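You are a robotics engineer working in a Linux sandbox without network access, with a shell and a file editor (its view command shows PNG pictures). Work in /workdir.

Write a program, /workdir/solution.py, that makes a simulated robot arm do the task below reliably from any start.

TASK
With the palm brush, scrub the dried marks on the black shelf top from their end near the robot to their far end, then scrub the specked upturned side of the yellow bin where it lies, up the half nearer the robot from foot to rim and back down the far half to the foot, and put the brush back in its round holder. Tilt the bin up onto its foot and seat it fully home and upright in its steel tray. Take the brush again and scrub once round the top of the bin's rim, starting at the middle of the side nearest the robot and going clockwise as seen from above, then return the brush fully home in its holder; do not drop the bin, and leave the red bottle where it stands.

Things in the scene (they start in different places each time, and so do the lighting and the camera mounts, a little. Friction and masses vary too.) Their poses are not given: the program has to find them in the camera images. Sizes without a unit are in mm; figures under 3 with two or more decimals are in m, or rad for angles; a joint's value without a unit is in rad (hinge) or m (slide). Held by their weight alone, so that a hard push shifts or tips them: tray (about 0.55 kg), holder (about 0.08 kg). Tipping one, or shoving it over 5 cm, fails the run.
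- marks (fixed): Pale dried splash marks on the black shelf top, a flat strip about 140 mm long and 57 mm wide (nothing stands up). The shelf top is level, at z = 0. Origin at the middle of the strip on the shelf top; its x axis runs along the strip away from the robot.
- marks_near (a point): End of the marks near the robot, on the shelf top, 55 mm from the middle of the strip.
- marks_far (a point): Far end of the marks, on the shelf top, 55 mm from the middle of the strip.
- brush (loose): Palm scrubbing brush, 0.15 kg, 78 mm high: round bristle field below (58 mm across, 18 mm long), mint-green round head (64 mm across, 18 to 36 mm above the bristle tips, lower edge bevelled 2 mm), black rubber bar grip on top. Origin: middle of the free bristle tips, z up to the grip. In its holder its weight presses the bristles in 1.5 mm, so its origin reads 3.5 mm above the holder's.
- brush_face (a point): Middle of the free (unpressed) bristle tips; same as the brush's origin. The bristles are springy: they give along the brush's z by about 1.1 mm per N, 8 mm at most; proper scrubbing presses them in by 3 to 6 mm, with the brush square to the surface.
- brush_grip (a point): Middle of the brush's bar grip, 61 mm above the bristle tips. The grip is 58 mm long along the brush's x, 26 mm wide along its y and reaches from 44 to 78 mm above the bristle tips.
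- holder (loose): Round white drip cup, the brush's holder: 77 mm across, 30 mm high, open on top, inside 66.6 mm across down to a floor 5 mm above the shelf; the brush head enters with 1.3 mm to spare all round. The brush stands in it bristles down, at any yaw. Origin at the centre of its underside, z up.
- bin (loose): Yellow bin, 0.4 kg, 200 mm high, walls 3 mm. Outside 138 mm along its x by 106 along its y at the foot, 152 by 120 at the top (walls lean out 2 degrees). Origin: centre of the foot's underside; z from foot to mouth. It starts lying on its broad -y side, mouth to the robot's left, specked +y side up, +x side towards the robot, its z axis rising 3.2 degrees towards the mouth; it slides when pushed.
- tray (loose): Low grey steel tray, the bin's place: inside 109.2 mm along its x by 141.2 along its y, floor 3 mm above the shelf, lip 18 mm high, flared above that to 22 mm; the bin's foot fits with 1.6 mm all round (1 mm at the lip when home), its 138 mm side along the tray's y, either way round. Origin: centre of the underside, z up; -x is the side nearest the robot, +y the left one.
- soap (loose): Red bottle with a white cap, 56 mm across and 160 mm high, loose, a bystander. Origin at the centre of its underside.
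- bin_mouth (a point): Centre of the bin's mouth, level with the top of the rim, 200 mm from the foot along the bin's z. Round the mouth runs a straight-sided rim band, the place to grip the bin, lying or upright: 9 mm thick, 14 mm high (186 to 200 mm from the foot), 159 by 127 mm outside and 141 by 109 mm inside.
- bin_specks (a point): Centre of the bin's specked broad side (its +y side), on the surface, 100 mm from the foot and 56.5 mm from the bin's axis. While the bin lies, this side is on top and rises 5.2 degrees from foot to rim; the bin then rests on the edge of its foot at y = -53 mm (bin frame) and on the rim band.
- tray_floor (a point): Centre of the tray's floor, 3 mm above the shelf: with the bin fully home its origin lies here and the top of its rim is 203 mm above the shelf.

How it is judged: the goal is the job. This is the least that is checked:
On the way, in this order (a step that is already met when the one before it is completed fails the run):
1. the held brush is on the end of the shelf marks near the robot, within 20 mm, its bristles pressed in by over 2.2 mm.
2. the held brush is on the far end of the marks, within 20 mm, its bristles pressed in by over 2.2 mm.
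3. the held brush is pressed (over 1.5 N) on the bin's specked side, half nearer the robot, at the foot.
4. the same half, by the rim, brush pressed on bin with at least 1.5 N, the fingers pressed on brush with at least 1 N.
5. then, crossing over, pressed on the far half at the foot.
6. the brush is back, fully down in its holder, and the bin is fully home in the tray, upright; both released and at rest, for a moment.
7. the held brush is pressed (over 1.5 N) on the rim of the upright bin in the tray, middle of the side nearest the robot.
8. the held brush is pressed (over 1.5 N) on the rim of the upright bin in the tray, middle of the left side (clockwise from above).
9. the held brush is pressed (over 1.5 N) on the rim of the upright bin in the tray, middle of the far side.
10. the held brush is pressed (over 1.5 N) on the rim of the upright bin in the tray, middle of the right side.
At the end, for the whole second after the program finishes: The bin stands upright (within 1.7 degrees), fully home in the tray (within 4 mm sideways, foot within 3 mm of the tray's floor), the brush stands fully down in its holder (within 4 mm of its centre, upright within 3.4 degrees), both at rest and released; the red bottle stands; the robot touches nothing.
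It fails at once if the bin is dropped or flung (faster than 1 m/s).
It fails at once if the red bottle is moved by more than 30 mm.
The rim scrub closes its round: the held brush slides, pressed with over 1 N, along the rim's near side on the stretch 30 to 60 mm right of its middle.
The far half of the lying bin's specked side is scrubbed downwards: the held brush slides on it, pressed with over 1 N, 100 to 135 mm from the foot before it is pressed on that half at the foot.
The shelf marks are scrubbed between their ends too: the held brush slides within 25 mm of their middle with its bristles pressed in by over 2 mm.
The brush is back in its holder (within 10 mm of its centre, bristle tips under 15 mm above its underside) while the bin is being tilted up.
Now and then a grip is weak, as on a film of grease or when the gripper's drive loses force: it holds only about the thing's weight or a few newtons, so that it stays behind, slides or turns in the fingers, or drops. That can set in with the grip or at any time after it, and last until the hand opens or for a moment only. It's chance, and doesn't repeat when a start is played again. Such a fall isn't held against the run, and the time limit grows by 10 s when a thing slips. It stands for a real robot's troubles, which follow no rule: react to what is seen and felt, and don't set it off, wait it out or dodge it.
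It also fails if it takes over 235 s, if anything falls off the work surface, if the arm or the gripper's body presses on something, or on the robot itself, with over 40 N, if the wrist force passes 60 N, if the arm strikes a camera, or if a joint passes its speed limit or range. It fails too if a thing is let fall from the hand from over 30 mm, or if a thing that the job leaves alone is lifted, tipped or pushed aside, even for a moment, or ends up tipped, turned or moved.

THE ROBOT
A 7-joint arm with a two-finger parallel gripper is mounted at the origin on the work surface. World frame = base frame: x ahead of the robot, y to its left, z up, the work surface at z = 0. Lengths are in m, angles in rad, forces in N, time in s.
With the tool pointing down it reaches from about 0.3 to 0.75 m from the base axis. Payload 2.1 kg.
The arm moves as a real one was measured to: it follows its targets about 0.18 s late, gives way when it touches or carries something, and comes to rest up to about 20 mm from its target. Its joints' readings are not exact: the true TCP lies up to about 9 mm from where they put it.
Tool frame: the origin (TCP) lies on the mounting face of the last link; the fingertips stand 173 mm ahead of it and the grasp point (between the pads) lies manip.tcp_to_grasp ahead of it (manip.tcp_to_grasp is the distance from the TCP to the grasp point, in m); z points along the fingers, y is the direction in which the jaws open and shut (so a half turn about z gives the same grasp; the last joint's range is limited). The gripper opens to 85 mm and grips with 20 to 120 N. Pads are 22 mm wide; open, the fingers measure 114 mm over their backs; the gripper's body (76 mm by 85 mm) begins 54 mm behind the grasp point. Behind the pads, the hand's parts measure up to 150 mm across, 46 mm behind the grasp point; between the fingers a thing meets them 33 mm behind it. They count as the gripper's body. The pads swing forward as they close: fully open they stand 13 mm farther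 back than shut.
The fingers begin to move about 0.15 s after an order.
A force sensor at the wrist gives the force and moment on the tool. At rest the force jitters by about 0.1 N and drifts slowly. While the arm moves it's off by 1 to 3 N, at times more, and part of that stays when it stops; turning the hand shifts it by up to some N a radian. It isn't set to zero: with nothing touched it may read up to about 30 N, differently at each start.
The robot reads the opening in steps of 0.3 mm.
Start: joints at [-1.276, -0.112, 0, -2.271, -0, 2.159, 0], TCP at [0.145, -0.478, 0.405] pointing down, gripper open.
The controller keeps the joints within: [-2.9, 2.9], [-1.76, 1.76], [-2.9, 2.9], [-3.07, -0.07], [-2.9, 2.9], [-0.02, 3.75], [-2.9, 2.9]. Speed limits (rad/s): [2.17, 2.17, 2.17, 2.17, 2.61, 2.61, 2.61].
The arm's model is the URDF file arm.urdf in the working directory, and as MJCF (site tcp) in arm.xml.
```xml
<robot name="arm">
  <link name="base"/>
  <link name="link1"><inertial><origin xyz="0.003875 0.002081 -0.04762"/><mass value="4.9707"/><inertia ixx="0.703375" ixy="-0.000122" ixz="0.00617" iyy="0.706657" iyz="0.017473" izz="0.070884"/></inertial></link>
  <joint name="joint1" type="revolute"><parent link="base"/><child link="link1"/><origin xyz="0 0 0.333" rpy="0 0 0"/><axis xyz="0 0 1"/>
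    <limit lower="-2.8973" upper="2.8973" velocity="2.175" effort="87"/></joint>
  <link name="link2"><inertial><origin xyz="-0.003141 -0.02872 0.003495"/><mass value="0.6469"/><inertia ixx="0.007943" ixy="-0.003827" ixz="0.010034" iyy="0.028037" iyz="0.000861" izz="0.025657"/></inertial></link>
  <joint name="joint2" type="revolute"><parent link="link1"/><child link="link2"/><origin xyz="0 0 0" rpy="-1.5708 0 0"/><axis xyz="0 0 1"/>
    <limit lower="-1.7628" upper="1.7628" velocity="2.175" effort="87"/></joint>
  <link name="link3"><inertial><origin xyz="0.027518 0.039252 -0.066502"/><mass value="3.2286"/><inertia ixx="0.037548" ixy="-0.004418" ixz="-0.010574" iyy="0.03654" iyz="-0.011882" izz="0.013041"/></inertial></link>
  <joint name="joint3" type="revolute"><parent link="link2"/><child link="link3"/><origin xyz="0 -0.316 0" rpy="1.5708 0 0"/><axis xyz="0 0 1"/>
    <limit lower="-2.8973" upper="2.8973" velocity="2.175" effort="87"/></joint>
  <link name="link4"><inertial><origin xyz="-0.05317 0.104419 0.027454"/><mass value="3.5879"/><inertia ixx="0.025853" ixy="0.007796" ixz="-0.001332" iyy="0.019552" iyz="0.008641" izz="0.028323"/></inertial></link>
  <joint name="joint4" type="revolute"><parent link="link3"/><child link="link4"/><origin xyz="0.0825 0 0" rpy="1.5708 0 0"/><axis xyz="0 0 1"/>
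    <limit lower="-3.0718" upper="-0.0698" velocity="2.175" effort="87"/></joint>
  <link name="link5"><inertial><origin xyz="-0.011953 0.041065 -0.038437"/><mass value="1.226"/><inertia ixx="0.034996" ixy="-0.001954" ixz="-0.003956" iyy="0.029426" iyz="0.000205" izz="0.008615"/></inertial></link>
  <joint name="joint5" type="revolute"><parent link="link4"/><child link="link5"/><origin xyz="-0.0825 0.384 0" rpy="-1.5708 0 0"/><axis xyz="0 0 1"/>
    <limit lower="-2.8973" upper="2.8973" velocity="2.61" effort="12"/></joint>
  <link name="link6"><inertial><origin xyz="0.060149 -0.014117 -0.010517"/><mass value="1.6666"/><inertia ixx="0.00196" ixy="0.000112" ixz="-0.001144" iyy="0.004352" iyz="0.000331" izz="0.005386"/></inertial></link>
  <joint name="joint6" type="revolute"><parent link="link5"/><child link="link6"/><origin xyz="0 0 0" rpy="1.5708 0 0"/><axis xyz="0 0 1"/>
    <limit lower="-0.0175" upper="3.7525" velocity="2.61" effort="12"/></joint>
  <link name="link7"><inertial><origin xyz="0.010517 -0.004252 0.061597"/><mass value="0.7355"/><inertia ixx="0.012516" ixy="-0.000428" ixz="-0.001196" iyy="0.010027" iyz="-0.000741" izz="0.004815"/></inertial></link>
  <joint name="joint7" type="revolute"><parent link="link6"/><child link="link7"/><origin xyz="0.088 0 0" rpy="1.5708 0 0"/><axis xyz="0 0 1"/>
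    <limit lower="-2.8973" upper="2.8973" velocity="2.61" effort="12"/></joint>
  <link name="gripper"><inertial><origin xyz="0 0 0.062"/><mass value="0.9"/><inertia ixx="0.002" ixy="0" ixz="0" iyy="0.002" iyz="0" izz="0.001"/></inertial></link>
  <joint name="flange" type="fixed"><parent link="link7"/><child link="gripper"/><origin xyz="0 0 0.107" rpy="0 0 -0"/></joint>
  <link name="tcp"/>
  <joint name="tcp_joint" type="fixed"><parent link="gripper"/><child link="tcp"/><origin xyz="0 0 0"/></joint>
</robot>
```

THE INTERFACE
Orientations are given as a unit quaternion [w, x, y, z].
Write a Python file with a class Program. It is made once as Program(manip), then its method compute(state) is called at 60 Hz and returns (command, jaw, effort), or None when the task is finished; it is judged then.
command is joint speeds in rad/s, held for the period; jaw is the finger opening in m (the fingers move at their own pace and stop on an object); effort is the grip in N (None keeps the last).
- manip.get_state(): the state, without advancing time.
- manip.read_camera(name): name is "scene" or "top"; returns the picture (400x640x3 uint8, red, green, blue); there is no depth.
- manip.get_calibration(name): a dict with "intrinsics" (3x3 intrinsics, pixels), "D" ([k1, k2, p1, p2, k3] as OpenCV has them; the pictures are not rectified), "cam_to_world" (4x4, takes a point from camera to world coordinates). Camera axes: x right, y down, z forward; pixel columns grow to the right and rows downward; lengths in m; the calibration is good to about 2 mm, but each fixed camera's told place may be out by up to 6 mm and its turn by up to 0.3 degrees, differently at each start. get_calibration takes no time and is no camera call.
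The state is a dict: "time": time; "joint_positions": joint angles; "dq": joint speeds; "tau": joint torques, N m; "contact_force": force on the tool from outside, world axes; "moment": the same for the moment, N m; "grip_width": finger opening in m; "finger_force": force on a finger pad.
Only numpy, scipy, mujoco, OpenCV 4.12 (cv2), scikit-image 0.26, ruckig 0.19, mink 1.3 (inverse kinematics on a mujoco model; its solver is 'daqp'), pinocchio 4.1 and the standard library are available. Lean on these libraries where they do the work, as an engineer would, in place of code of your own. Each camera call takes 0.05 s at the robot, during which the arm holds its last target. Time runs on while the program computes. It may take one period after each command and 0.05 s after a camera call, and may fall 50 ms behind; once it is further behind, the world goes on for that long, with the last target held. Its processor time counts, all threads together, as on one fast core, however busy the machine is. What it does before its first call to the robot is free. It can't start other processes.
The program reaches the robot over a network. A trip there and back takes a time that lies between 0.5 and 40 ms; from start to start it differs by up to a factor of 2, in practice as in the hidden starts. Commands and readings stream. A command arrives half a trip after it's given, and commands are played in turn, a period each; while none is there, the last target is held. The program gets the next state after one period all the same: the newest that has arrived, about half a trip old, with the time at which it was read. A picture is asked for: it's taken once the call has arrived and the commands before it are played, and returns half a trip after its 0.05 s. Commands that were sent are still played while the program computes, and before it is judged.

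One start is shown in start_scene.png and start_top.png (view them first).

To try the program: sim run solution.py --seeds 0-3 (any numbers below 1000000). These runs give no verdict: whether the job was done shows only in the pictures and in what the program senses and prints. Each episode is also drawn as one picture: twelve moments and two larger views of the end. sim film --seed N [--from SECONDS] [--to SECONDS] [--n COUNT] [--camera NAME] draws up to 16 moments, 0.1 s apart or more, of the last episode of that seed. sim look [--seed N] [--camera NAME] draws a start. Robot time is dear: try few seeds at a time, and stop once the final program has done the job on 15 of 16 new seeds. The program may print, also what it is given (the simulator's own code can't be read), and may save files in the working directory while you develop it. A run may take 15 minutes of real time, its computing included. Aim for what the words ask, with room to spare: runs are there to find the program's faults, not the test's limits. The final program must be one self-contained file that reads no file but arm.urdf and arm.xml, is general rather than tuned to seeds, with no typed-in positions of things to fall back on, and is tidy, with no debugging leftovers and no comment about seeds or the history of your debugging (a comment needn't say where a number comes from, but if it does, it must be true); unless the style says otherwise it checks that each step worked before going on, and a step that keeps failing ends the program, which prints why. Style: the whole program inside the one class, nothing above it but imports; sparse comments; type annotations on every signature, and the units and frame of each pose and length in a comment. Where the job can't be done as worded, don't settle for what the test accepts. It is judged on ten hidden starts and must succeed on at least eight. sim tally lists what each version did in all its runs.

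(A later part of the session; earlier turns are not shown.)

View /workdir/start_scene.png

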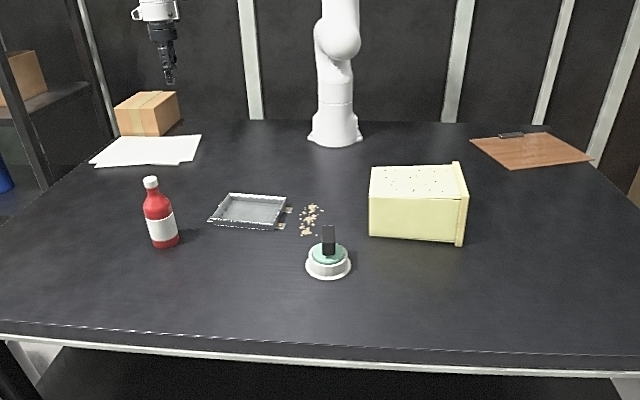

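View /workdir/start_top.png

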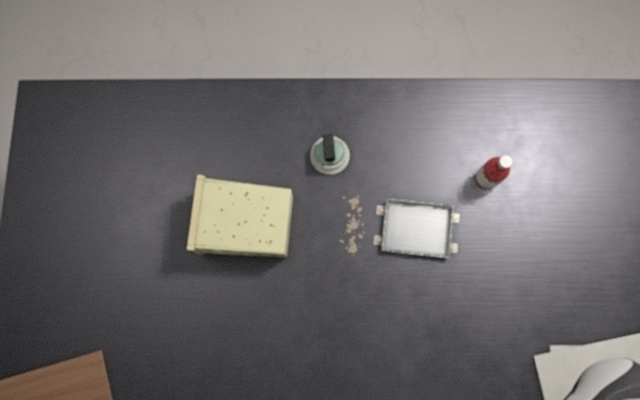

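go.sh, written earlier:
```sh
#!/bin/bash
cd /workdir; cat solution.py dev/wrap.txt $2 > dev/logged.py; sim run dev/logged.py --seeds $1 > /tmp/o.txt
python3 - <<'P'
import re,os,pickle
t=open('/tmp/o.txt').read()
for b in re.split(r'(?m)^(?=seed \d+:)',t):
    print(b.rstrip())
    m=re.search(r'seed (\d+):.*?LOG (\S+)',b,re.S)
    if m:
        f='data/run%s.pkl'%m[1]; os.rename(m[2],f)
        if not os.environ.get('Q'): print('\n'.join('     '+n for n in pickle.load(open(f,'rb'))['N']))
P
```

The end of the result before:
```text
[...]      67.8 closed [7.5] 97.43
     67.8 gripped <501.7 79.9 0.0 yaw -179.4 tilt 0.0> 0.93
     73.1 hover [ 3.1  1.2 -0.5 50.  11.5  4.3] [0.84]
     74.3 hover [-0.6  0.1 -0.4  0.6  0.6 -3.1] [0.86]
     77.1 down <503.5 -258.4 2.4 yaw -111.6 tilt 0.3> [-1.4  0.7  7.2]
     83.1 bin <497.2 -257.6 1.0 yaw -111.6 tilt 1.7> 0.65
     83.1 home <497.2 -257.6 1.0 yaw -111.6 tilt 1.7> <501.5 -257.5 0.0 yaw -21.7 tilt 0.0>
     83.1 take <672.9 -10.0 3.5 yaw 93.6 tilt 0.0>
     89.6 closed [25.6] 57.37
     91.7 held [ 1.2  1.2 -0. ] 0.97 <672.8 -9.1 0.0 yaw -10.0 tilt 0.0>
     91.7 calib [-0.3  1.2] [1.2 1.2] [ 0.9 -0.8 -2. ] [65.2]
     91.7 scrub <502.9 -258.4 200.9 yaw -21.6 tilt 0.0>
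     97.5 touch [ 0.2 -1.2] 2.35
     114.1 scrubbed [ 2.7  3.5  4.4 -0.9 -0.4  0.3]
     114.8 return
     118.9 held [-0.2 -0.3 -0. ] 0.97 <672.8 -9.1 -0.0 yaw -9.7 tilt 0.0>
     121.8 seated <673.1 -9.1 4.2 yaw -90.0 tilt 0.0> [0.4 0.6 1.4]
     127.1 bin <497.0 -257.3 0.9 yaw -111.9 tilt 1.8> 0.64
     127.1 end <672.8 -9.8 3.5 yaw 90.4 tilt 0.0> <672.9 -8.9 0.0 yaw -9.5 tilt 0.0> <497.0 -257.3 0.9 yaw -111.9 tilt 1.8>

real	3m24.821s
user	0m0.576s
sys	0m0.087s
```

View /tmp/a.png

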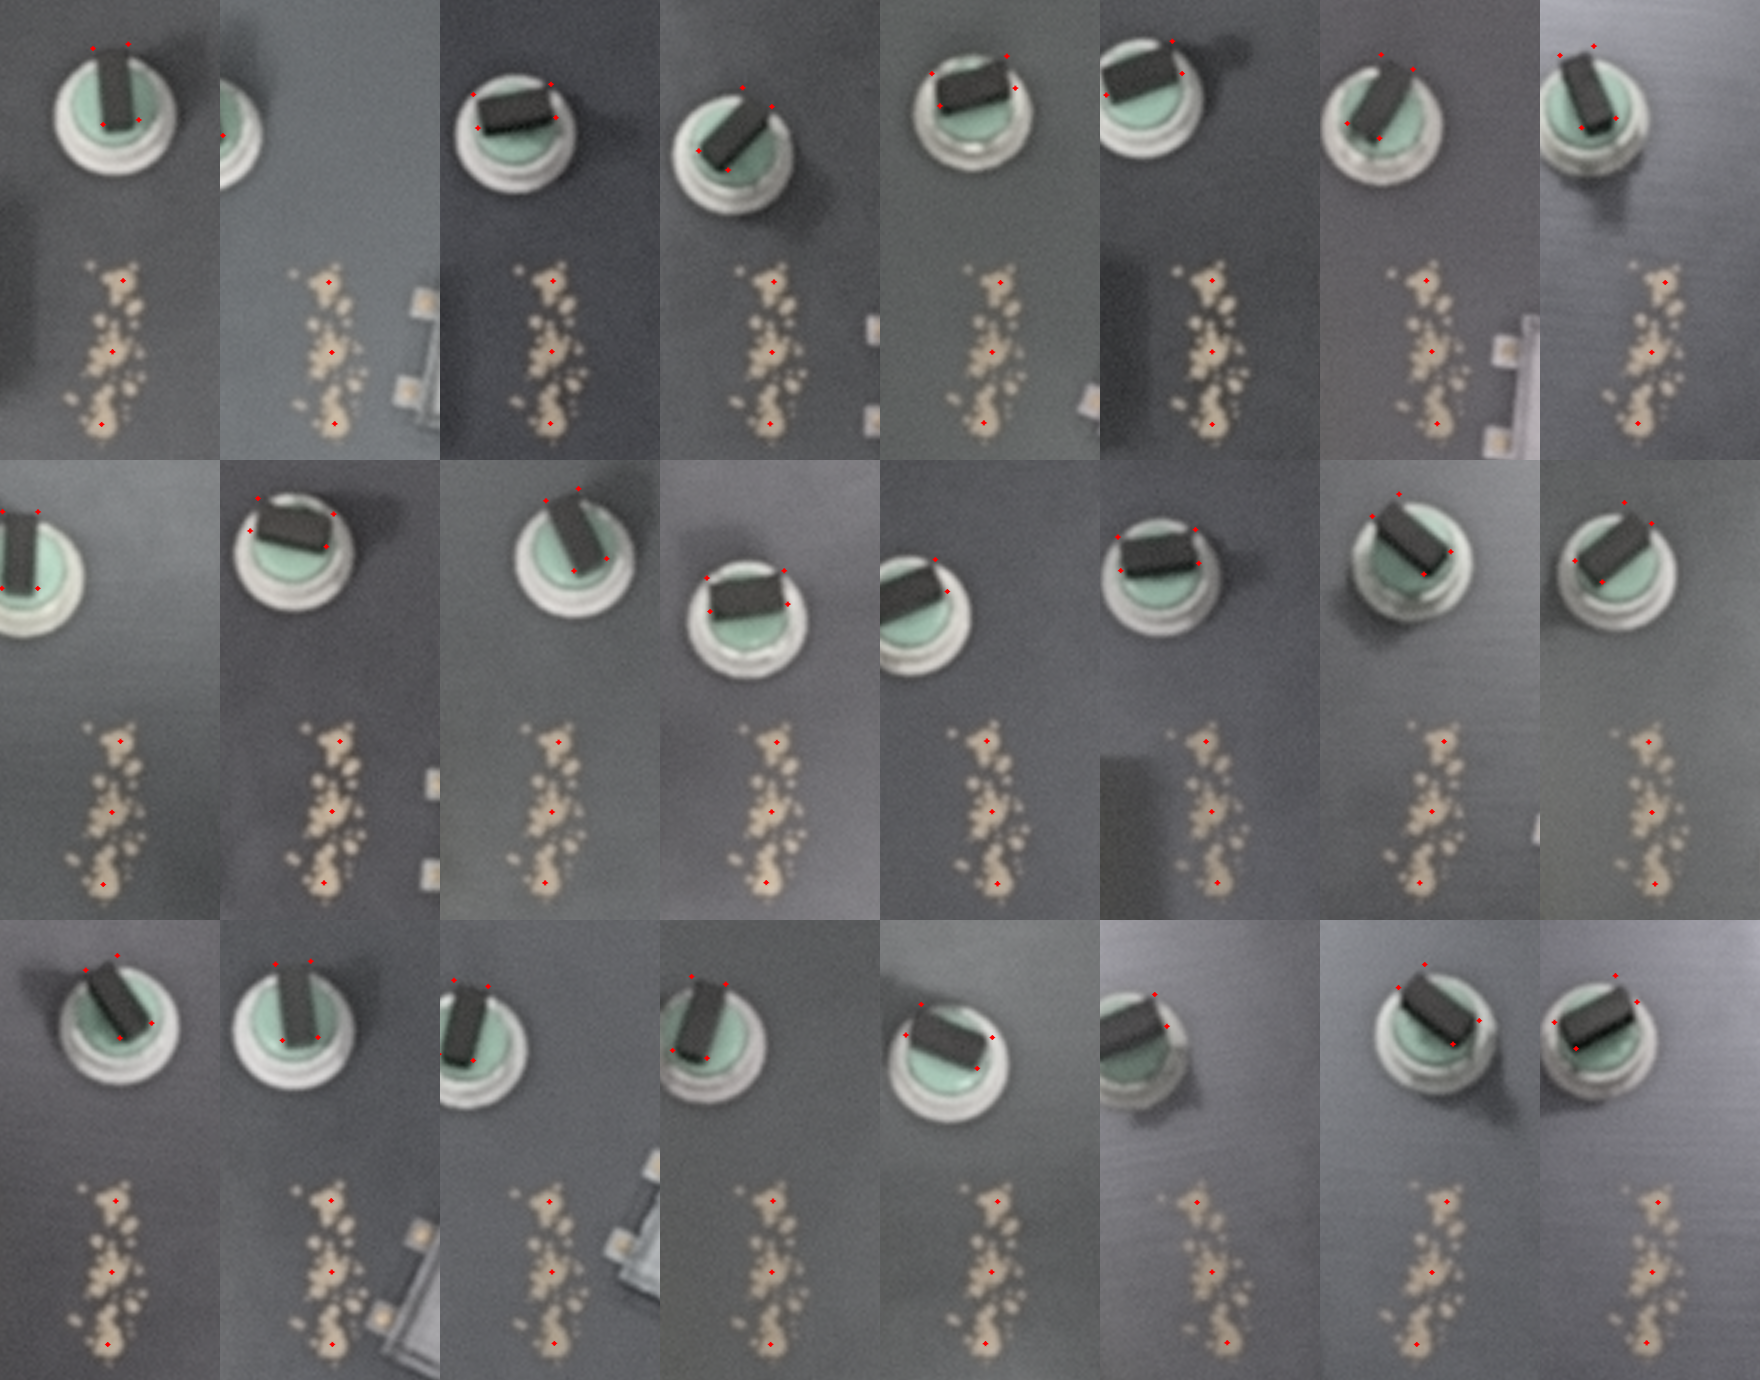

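```bash
cd /workdir/dev; cat > sig.py <<'E'
import sys
from util import *
R=pickle.load(open('../data/run%s.pkl'%sys.argv[1],'rb'));L=R['L']
g=lambda k:np.array([l[k] for l in L]);t=g('time')
a,b=(float(sys.argv[2]),float(sys.argv[3])) if len(sys.argv)>2 else (0,999);m=(t>a)&(t<b)
F=g('contact_force')[m];Mo=g('moment')[m]
plot(t[m],[('err mm',1e3*(g('hand')-g('aim'))[m][:,:3,3].clip(-.008,.008)),('z',1e3*g('hand')[m][:,2,3]),('F',F-F[:20].mean(0)),('M',Mo-Mo[:20].mean(0)),('w',1e3*g('grip_width')[m].clip(0,.03)),('ff',g('finger_force')[m]),('I',g('integral')[m])],W=1800)
E
mv sig.py sigs.py; cat > fits.py <<'E'
import sys
from util import *
R=pickle.load(open('../data/run%s.pkl'%sys.argv[1],'rb'));a,b=(float(sys.argv[2]),float(sys.argv[3])) if len(sys.argv)>2 else (1,999)
tl=[]
for t,cams,th,sh in R['F']:
    if not a<=t<=b or not th: continue
    parts,T=th[0]
    if len(parts[0][0])==80 and abs(parts[0][0][:,0].max()-.0465)<1e-4: continue
    for c in cams:
        im=[i for tt,cc,i in R['I'] if cc==c and tt<=t][-1][...,::-1];cal=dict(R['cal'][c],cam_to_world=R['eyes'][c])
        U=[proj(cal,v@T[:3,:3].T+T[:3,3]) for v,_ in parts];al=np.vstack(U);ce=(al.max(0)+al.min(0))/2;s=360/(np.ptp(al,axis=0).max()*1.15+25)
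        A=np.array([[s,0,180-s*ce[0]],[0,s,180-s*ce[1]]]);o=cv2.warpAffine(im,A,(360,360),flags=cv2.INTER_CUBIC)
        for u in U: cv2.polylines(o,[cv2.convexHull(((u*s+A[:,2])*8).astype(np.int32))],True,(0,0,255),1,cv2.LINE_AA,3)
        cv2.putText(o,'%.1f %s'%(t,np.round(sh,2)),(4,14),0,.5,(0,255,255));tl.append(o)
tl=tl[:20]
while len(tl)%5: tl.append(tl[0]*0)
cv2.imwrite('/tmp/f.png',np.vstack([np.hstack(tl[i:i+5]) for i in range(0,len(tl),5)]))
E
python3 sigs.py 0; python3 fits.py 0
```

View /workdir/pics/film_28_0.png

View /tmp/p.png

View /tmp/f.png

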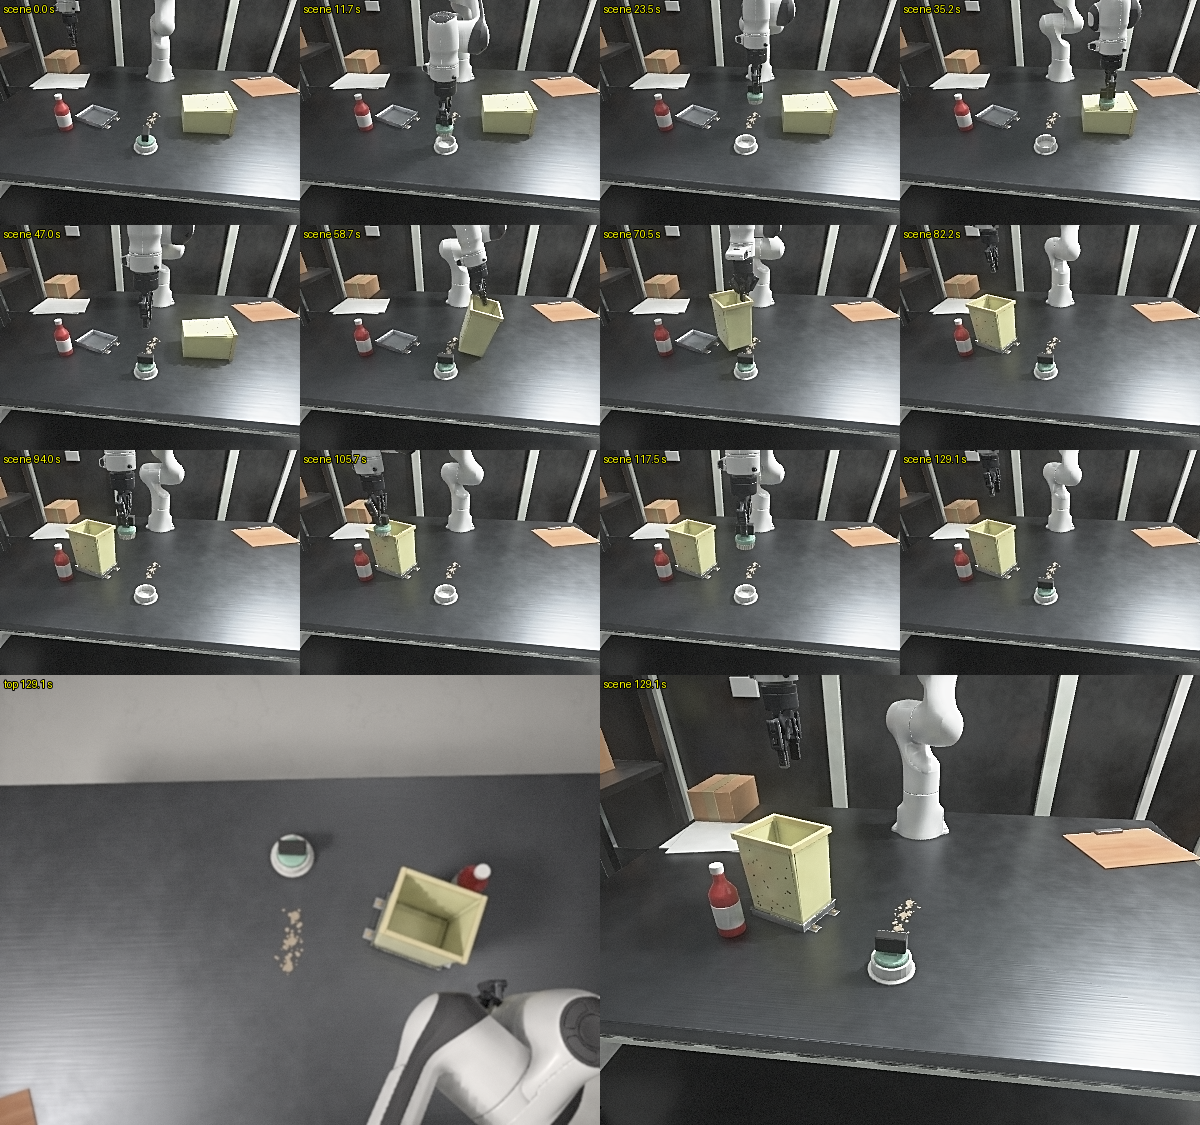

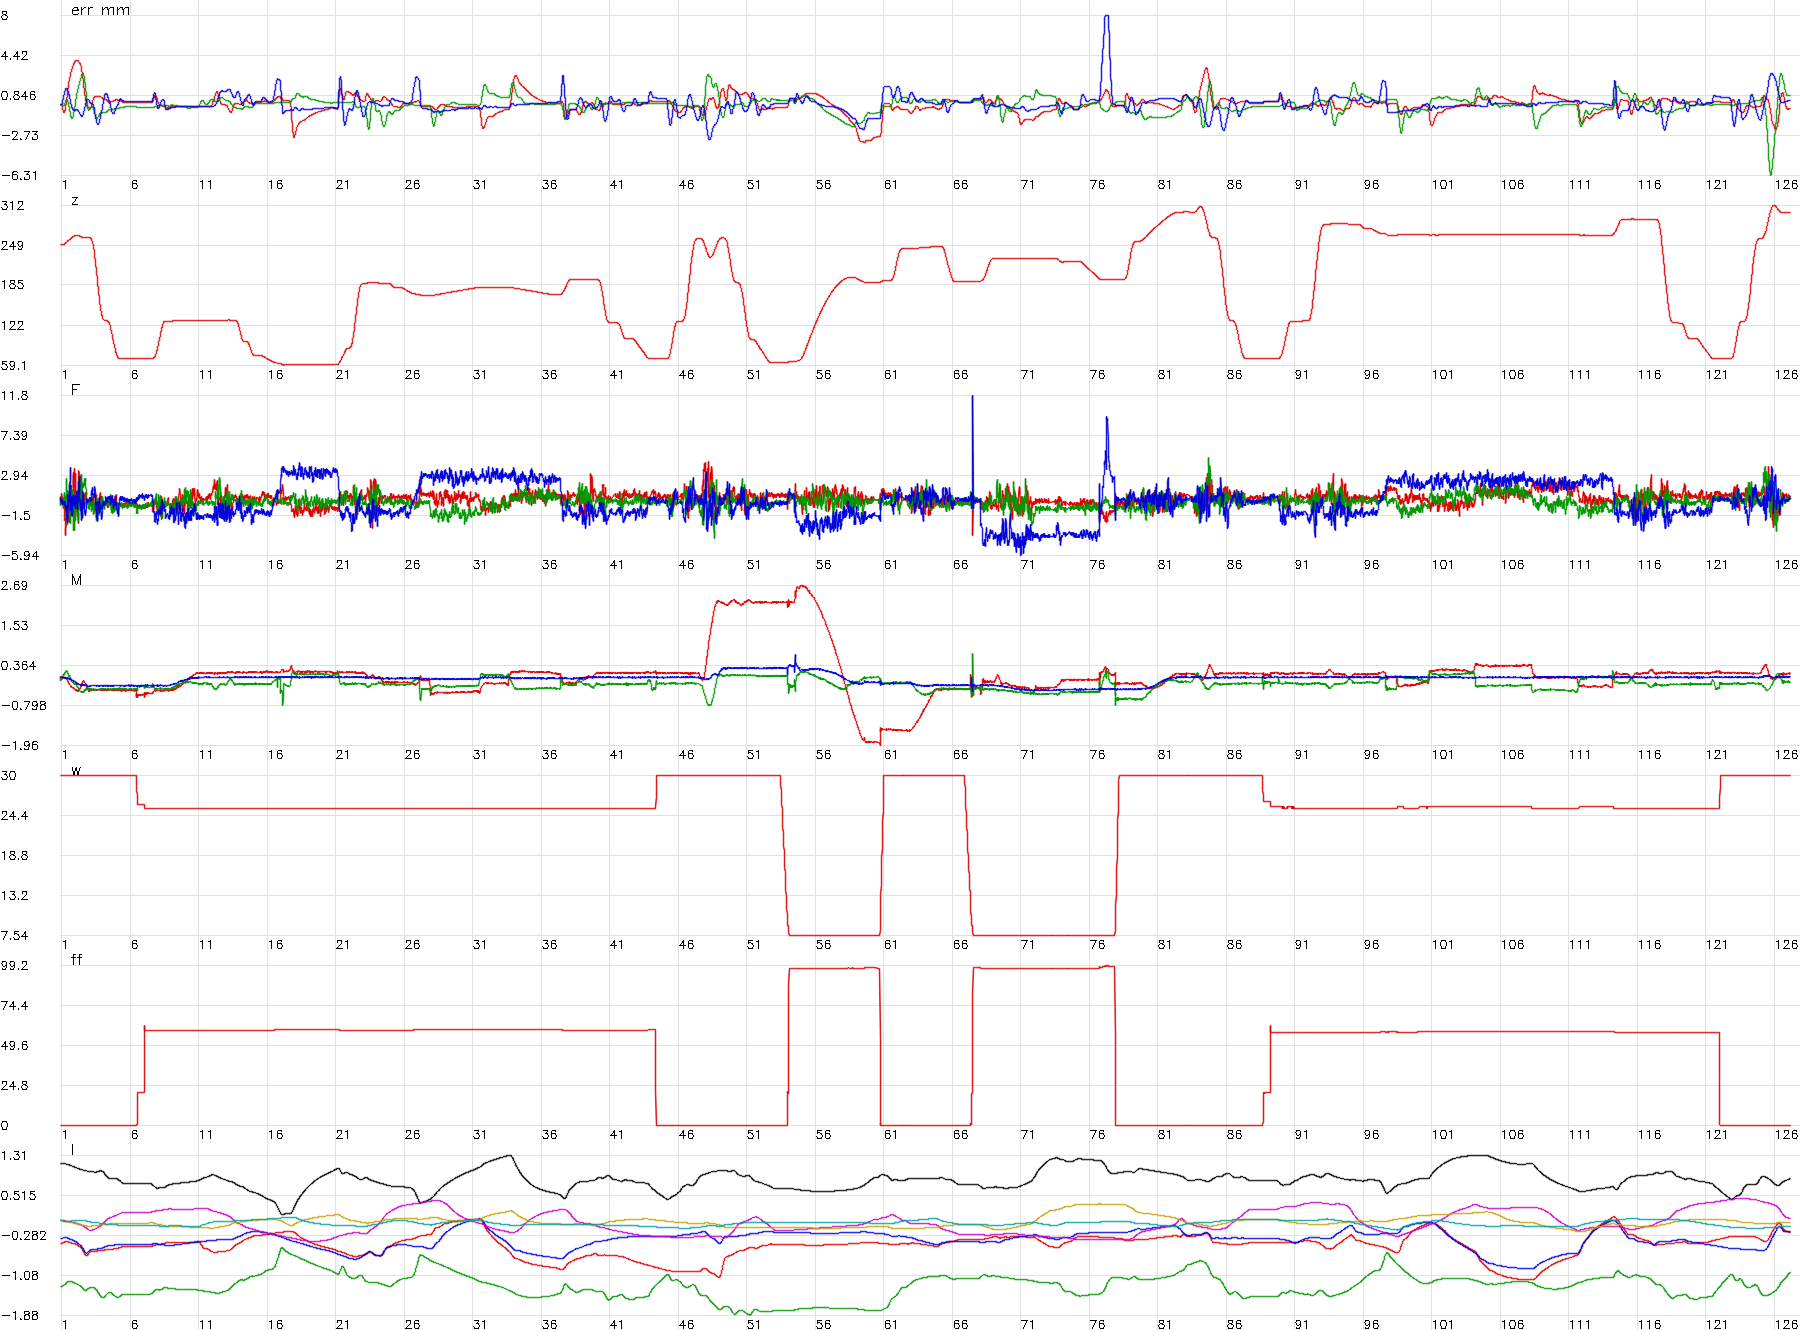

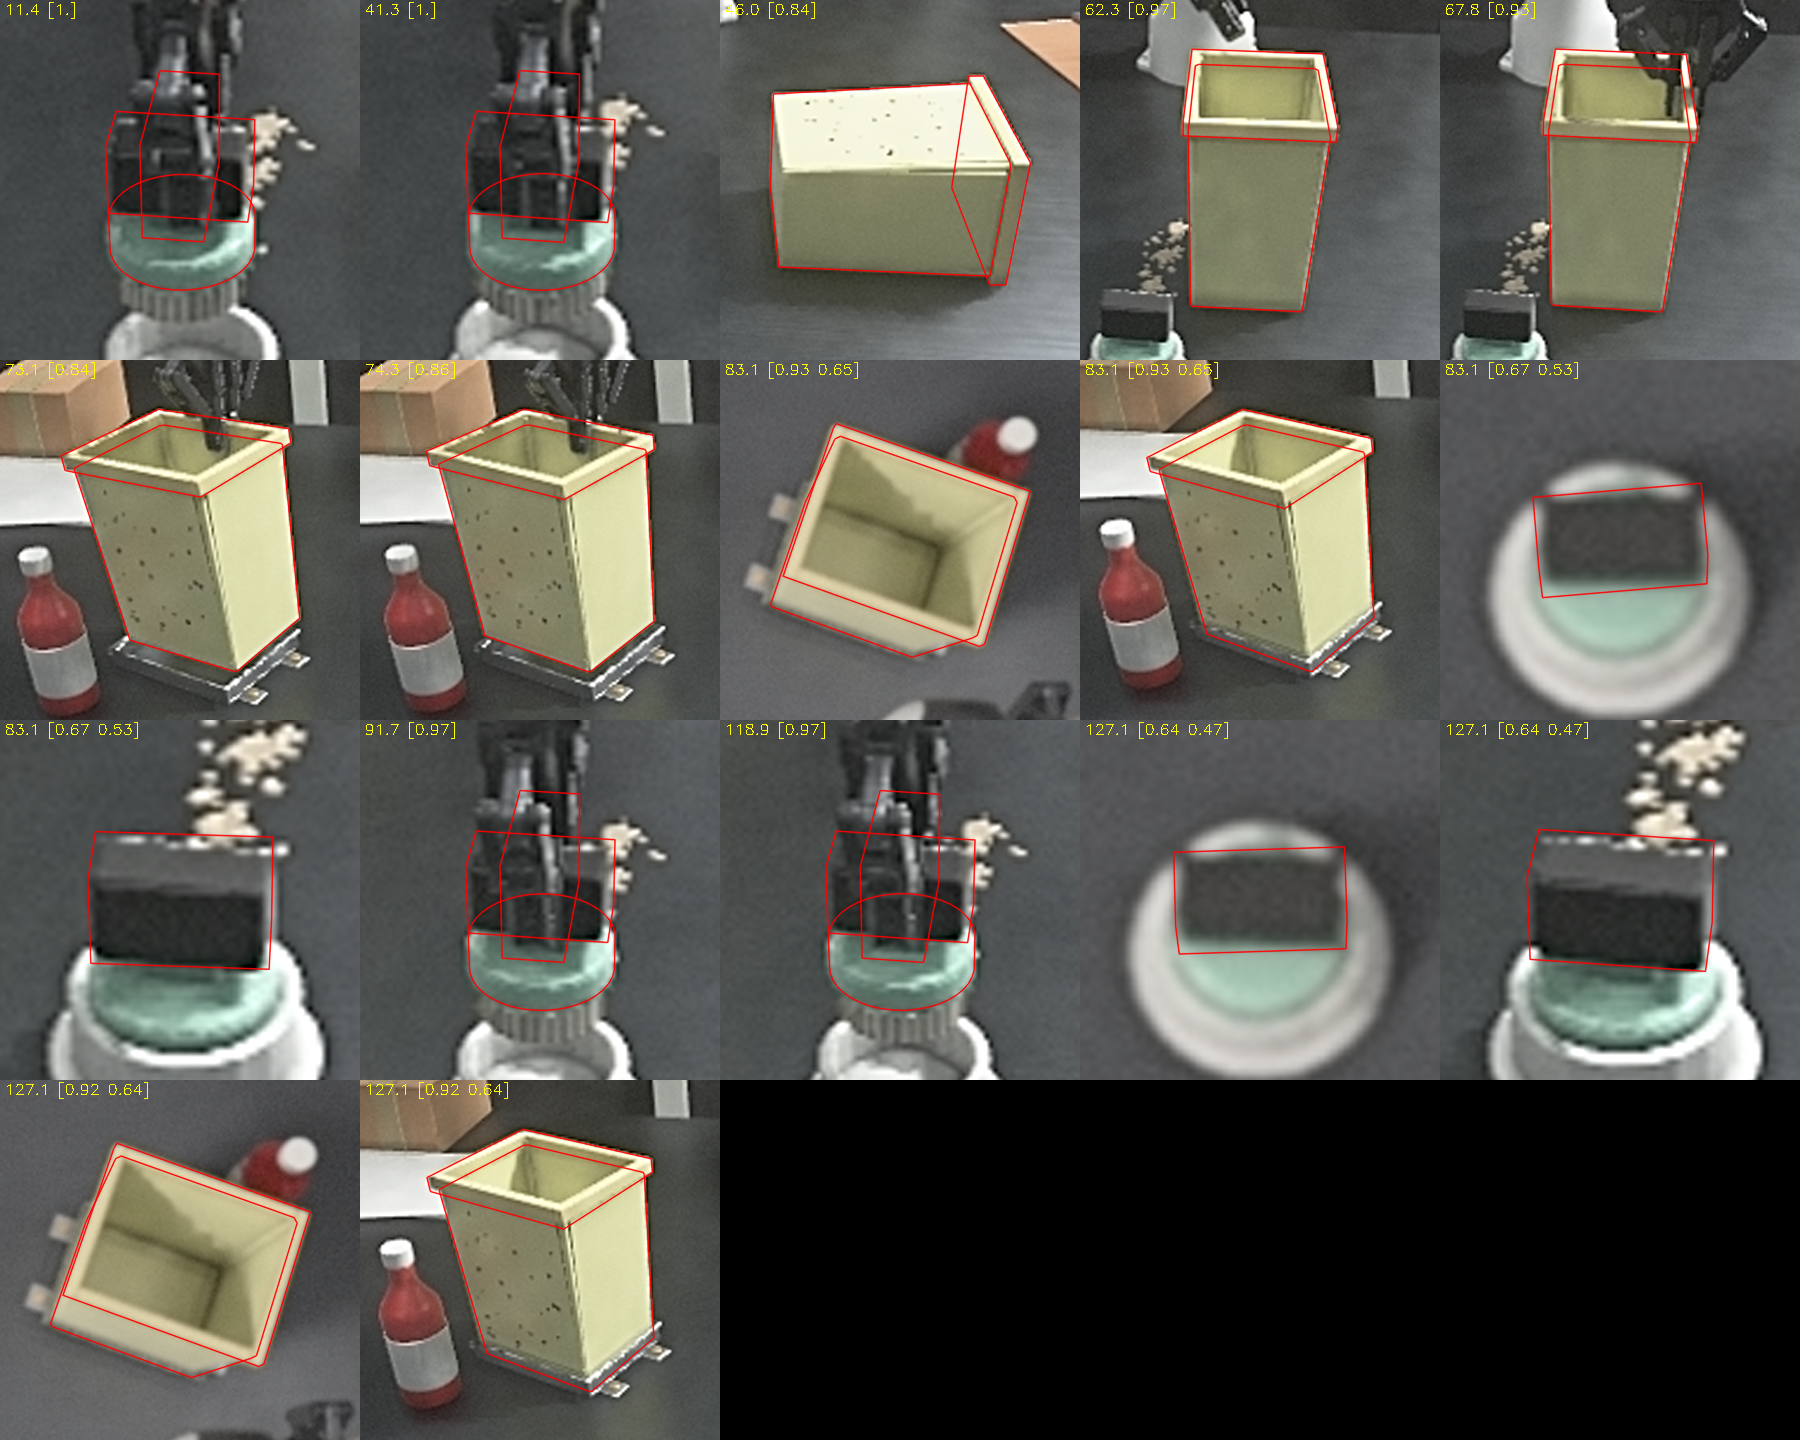

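```bash
cd /workdir/dev; time ./go.sh 1-4
```

```text

seed 1: ran (130.55 s, 1.12 s of it while the program computed)
  peaks (forces smoothed over 0.04 s; joint_speed as a share of its limit): {'wrist_N': 5.46, 'joint_speed': 0.47}
  printed:
    LOG data/r_1799215519867130.pkl
     0.0 marks [-63.8  64.3] 855
     0.0 survey [0.88 1.00 0.89 0.77 1.00 0.98] <438.9 125.7 52.9 yaw 178.3 tilt 86.8> <666.1 46.4 0.0 yaw -2.3 tilt 0.0> <468.7 -197.2 -0.0 yaw -14.4 tilt 0.0> <667.0 45.8 3.5 yaw 10.6 tilt 0.0> <488.0 -48.1 0.0 yaw -0.4 tilt 0.0> [ 0.6 -0.4  0.1]
     0.0 take <667.0 45.8 3.5 yaw 10.6 tilt 0.0>
     7.8 closed [25.3] 58.69
     11.9 held [-6.8 -3.8  0. ] 1.00 <666.4 49.4 -0.0 yaw -3.2 tilt 0.0>
     11.9 calib [-1.   3.6] [-6.8 -3.8] [-6.8  2.2  6. ] [65.]
     11.9 scrub <488.0 -48.1 0.0 yaw -0.4 tilt 0.0>
     17.3 touch [-2.3 -4.5] 2.10
     21.5 scrubbed [ 3.7  4.3  4.9 -1.3  0.1  0.5]
     22.3 scrub <438.8 122.7 105.8 yaw 178.3 tilt 5.2>
     27.7 touch [-2.4 -4.2] 2.36
     37.9 scrubbed [ 3.1  4.   4.9 -0.6  0.4  0.9]
     38.7 return
     41.9 held [-0.2  0.3 -0. ] 0.97 <666.3 49.4 -0.0 yaw -3.5 tilt 0.0>
     44.9 seated <666.8 49.6 4.3 yaw -90.1 tilt 0.1> [0.7 0.1 1.4]
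     46.7 stand <437.5 125.4 52.9 yaw 177.7 tilt 86.8>
     55.1 closed [7.5] 97.41
     63.0 seat <433.2 75.9 0.0 yaw 176.3 tilt 0.0> 0.57
     68.6 closed [7.5] 97.46
     68.6 gripped <432.1 75.2 0.0 yaw 175.7 tilt 0.0> 0.49
     73.5 hover [10.9  5.9 -2.6 46.4 49.4  1.2] [0.90]
     75.6 hover [-1.5 -0.5 -1.4  0.9 -1.6 -3.5] [0.90]
     77.7 down <473.0 -197.9 21.2 yaw -104.4 tilt 0.5> [-0.5  2.   7.1]
     83.8 bin <460.5 -198.5 2.0 yaw -104.9 tilt 1.5> 0.72
     83.8 home <460.5 -198.5 2.0 yaw -104.9 tilt 1.5> <468.7 -197.2 -0.0 yaw -14.4 tilt 0.0>
     83.8 take <666.0 48.1 3.5 yaw 92.0 tilt 0.0>
     90.2 closed [25.3] 57.58
     92.2 held [ 1.8  1.1 -0. ] 1.00 <665.3 49.0 -0.0 yaw -2.1 tilt 0.0>
     92.2 calib [-1.   0.5] [1.8 1.1] [ 1.2 -1.1 -2.2] [64.8]
     92.2 scrub <465.7 -197.1 201.9 yaw -14.9 tilt 0.0>
     98.8 touch [-0.5 -1.7] 2.52
     115.4 scrubbed [ 2.5  3.5  4.4 -1.4 -0.4  0.1]
     116.2 return
     120.4 held [-1.8  0.5 -0. ] 0.93 <665.3 49.0 -0.0 yaw -2.0 tilt 0.0>
     123.3 seated <665.7 49.1 4.2 yaw -90.0 tilt 0.0> [ 0.3 -0.1  2.1]
     128.6 bin <464.1 -197.9 2.7 yaw -104.7 tilt 0.4> 0.71
     128.6 end <665.7 47.7 3.5 yaw 91.6 tilt 0.0> <664.8 48.8 -0.0 yaw -2.8 tilt 0.0> <464.1 -197.9 2.7 yaw -104.7 tilt 0.4>
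seed 2: ran (47.46 s, 0.61 s of it while the program computed)
  peaks (forces smoothed over 0.04 s; joint_speed as a share of its limit): {'wrist_N': 3.49, 'joint_speed': 0.41}
  printed:
    Stopped: a pose is out of reach
    LOG data/r_1799215415998334.pkl
     0.0 marks [-64.7  64.1] 797
     0.0 survey [0.91 1.00 1.00 0.98 1.00 0.97] <508.2 142.0 52.9 yaw 176.2 tilt 86.8> <656.6 -4.3 0.0 yaw -12.0 tilt 0.0> <476.7 -204.3 0.0 yaw -9.7 tilt 0.0> <656.5 -5.0 3.5 yaw 95.9 tilt 0.0> <483.1 -14.5 0.0 yaw -7.2 tilt 0.0> [ 0.6 -0.3  0.1]
     0.0 take <656.5 -5.0 3.5 yaw 95.9 tilt 0.0>
     7.7 closed [25.3] 58.69
     9.9 held [-4.8  1.6  0. ] 1.00 <651.8 -4.6 0.0 yaw -13.4 tilt 0.0>
     9.9 calib [-5.1  0.6] [-4.8  1.6] [-4.8  0.2 -1.2] [65.]
     9.9 scrub <483.1 -14.5 0.0 yaw -7.2 tilt 0.0>
     15.3 touch [-2.5 -4.7] 2.12
     19.5 scrubbed [ 3.4  4.3  5.1 -1.2 -0.   0.3]
     20.3 scrub <508.0 139.0 105.8 yaw 176.2 tilt 5.2>
     25.6 touch [-3.2 -3.9] 3.35
     36.1 scrubbed [ 3.1  4.   4.8 -1.1 -0.2  0.3]
     36.8 return
     40.0 held [-0.2  0.   0. ] 0.96 <651.8 -4.6 0.0 yaw -13.7 tilt 0.0>
     42.9 seated <652.2 -4.7 4.3 yaw -90.0 tilt 0.0> [ 0.2 -0.1  2.1]
     44.7 stand <508.3 142.1 52.9 yaw 176.2 tilt 86.8>
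seed 3: ran (48.82 s, 0.71 s of it while the program computed)
  peaks (forces smoothed over 0.04 s; joint_speed as a share of its limit): {'wrist_N': 12.18, 'joint_speed': 0.47}
  printed:
    Stopped: a pose is out of reach
    LOG data/r_1799215421533196.pkl
     0.0 marks [-64.4  63.6] 779
     0.0 survey [0.91 1.00 0.96 0.97 1.00 0.92] <451.3 140.9 52.9 yaw 179.2 tilt 86.8> <646.4 -8.8 -0.0 yaw -5.3 tilt 0.0> <474.2 -211.1 0.0 yaw -1.3 tilt 0.0> <646.4 -9.7 3.5 yaw 147.3 tilt 0.0> <492.0 -42.0 0.0 yaw -0.3 tilt 0.0> [ 0.6 -0.3  0.1]
     0.0 take <646.4 -9.7 3.5 yaw 147.3 tilt 0.0>
     7.5 closed [25.6] 20.75
     10.8 held [ 2.1  1.  -0. ] 0.79 <644.7 -8.9 -0.0 yaw -5.5 tilt 0.0>
     10.8 calib [-0.4 -0. ] [2.1 1. ] [ 2.  -1.6 -2.7] [64.9]
     10.8 scrub <492.0 -42.0 0.0 yaw -0.3 tilt 0.0>
     16.3 touch [5.7 4.9] 3.42
     20.8 scrubbed [ 3.5  4.1  4.5 -0.9 -0.3 -0. ]
     21.6 scrub <451.3 137.9 105.8 yaw 179.2 tilt 5.2>
     27.0 touch [6.6 4.7] 2.30
     37.3 scrubbed [-2.3  2.8  4.2 -6.3 -2.9 -0.3]
     38.0 return
     41.4 held [-0.5  0.3 -0. ] 0.89 <644.8 -8.9 -0.0 yaw -5.8 tilt 0.0>
     44.3 seated <647.5 -8.3 31.8 yaw -90.0 tilt 0.5> [-0.5  0.4  9.4]
     46.1 stand <448.3 189.9 52.9 yaw 171.1 tilt 86.8>
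seed 4: ran (128.04 s, 0.95 s of it while the program computed)
  peaks (forces smoothed over 0.04 s; joint_speed as a share of its limit): {'wrist_N': 7.4, 'joint_speed': 0.48}
  printed:
    LOG data/r_1799215523158549.pkl
seed 1 drawn, picture: /workdir/pics/film_32_1.png
seed 2 drawn, picture: /workdir/pics/film_32_2.png
seed 3 drawn, picture: /workdir/pics/film_32_3.png
seed 4 drawn, picture: /workdir/pics/film_32_4.png
4 run
     0.0 marks [-64.4  63.5] 702
     0.0 survey [0.98 1.00 0.93 0.99 1.00 0.95] <504.4 157.5 52.9 yaw -172.9 tilt 86.8> <682.6 12.4 0.0 yaw 9.3 tilt 0.0> <472.4 -195.2 -0.0 yaw -16.4 tilt 0.0> <684.0 12.0 3.5 yaw 107.2 tilt 0.0> <493.9 -19.9 0.0 yaw -1.6 tilt 0.0> [ 0.6 -0.3  0.1]
     0.0 take <684.0 12.0 3.5 yaw 107.2 tilt 0.0>
     7.6 closed [25.6] 57.06
     10.2 held [-8.4 -1.9  0. ] 0.97 <676.4 11.1 -0.0 yaw 4.9 tilt 0.0>
     10.2 calib [-7.7 -0.8] [-8.4 -1.9] [-8.3  0.2  1.9] [65.4]
     10.2 scrub <493.9 -19.9 0.0 yaw -1.6 tilt 0.0>
     15.7 touch [-2.9 -5.1] 2.10
     19.9 scrubbed [ 3.2  4.3  4.8 -1.2 -0.   0.3]
     20.6 scrub <504.7 154.5 105.8 yaw -172.9 tilt 5.2>
     25.9 touch [-2.6 -4. ] 2.75
     36.3 scrubbed [ 3.1  4.   5.  -0.6  0.1  0.5]
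     37.0 return
     40.3 held [ 0.4  0.1 -0. ] 0.93 <677.1 11.3 -0.0 yaw 13.4 tilt 0.0>
     43.2 seated <677.5 11.0 4.0 yaw -90.0 tilt 0.0> [-0.   0.1  1.9]
     45.0 stand <504.7 157.6 52.9 yaw -172.8 tilt 86.8>
     53.5 closed [7.5] 97.28
     61.5 seat <508.7 111.4 -0.0 yaw -174.0 tilt 0.0> 0.82
     67.0 closed [7.5] 97.52
     67.0 gripped <506.6 114.3 -0.0 yaw -174.9 tilt 0.0> 0.75
     72.0 hover [ 6.1  8.7 -0.2 46.1 12.3  0.4] [0.72]
     73.2 hover [ 0.   0.1  0.2 -1.7  0.5  0.9] [0.72]
     75.4 down <474.9 -195.9 16.6 yaw -106.3 tilt 0.4> [-1.2  2.   7. ]
     81.5 bin <462.5 -200.9 3.5 yaw -106.8 tilt 2.9> 0.46
     81.5 home <462.5 -200.9 3.5 yaw -106.8 tilt 2.9> <472.4 -195.2 -0.0 yaw -16.4 tilt 0.0>
     81.5 take <676.9 10.7 3.5 yaw 93.7 tilt 0.0>
     87.9 closed [25.3] 57.97
     90.1 held [-1.2 -0.3 -0. ] 0.97 <674.4 10.7 0.0 yaw 16.7 tilt 0.0>
     90.1 calib [-2.4 -0. ] [-1.2 -0.3] [-1.4 -1.5 -1.2] [64.7]
     90.1 scrub <470.2 -194.4 203.3 yaw -16.8 tilt 0.0>
     96.3 touch [-3.8 -4.9] 2.64
     113.0 scrubbed [ 2.8  3.6  4.5 -0.7  0.1  0.4]
     113.8 return
     117.8 held [-0.3  0.1 -0. ] 1.00 <675.1 10.7 -0.0 yaw 24.3 tilt 0.0>
     120.8 seated <675.5 10.7 4.1 yaw -90.0 tilt 0.1> [0.2 0.2 0.9]
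     126.1 bin <461.9 -201.6 2.8 yaw -107.4 tilt 3.3> 0.47
     126.1 end <676.5 10.5 3.5 yaw 93.0 tilt 0.0> <674.6 10.6 0.0 yaw 26.0 tilt 0.0> <461.9 -201.6 2.8 yaw -107.4 tilt 3.3>

real	2m59.525s
user	0m0.645s
sys	0m0.123s
```

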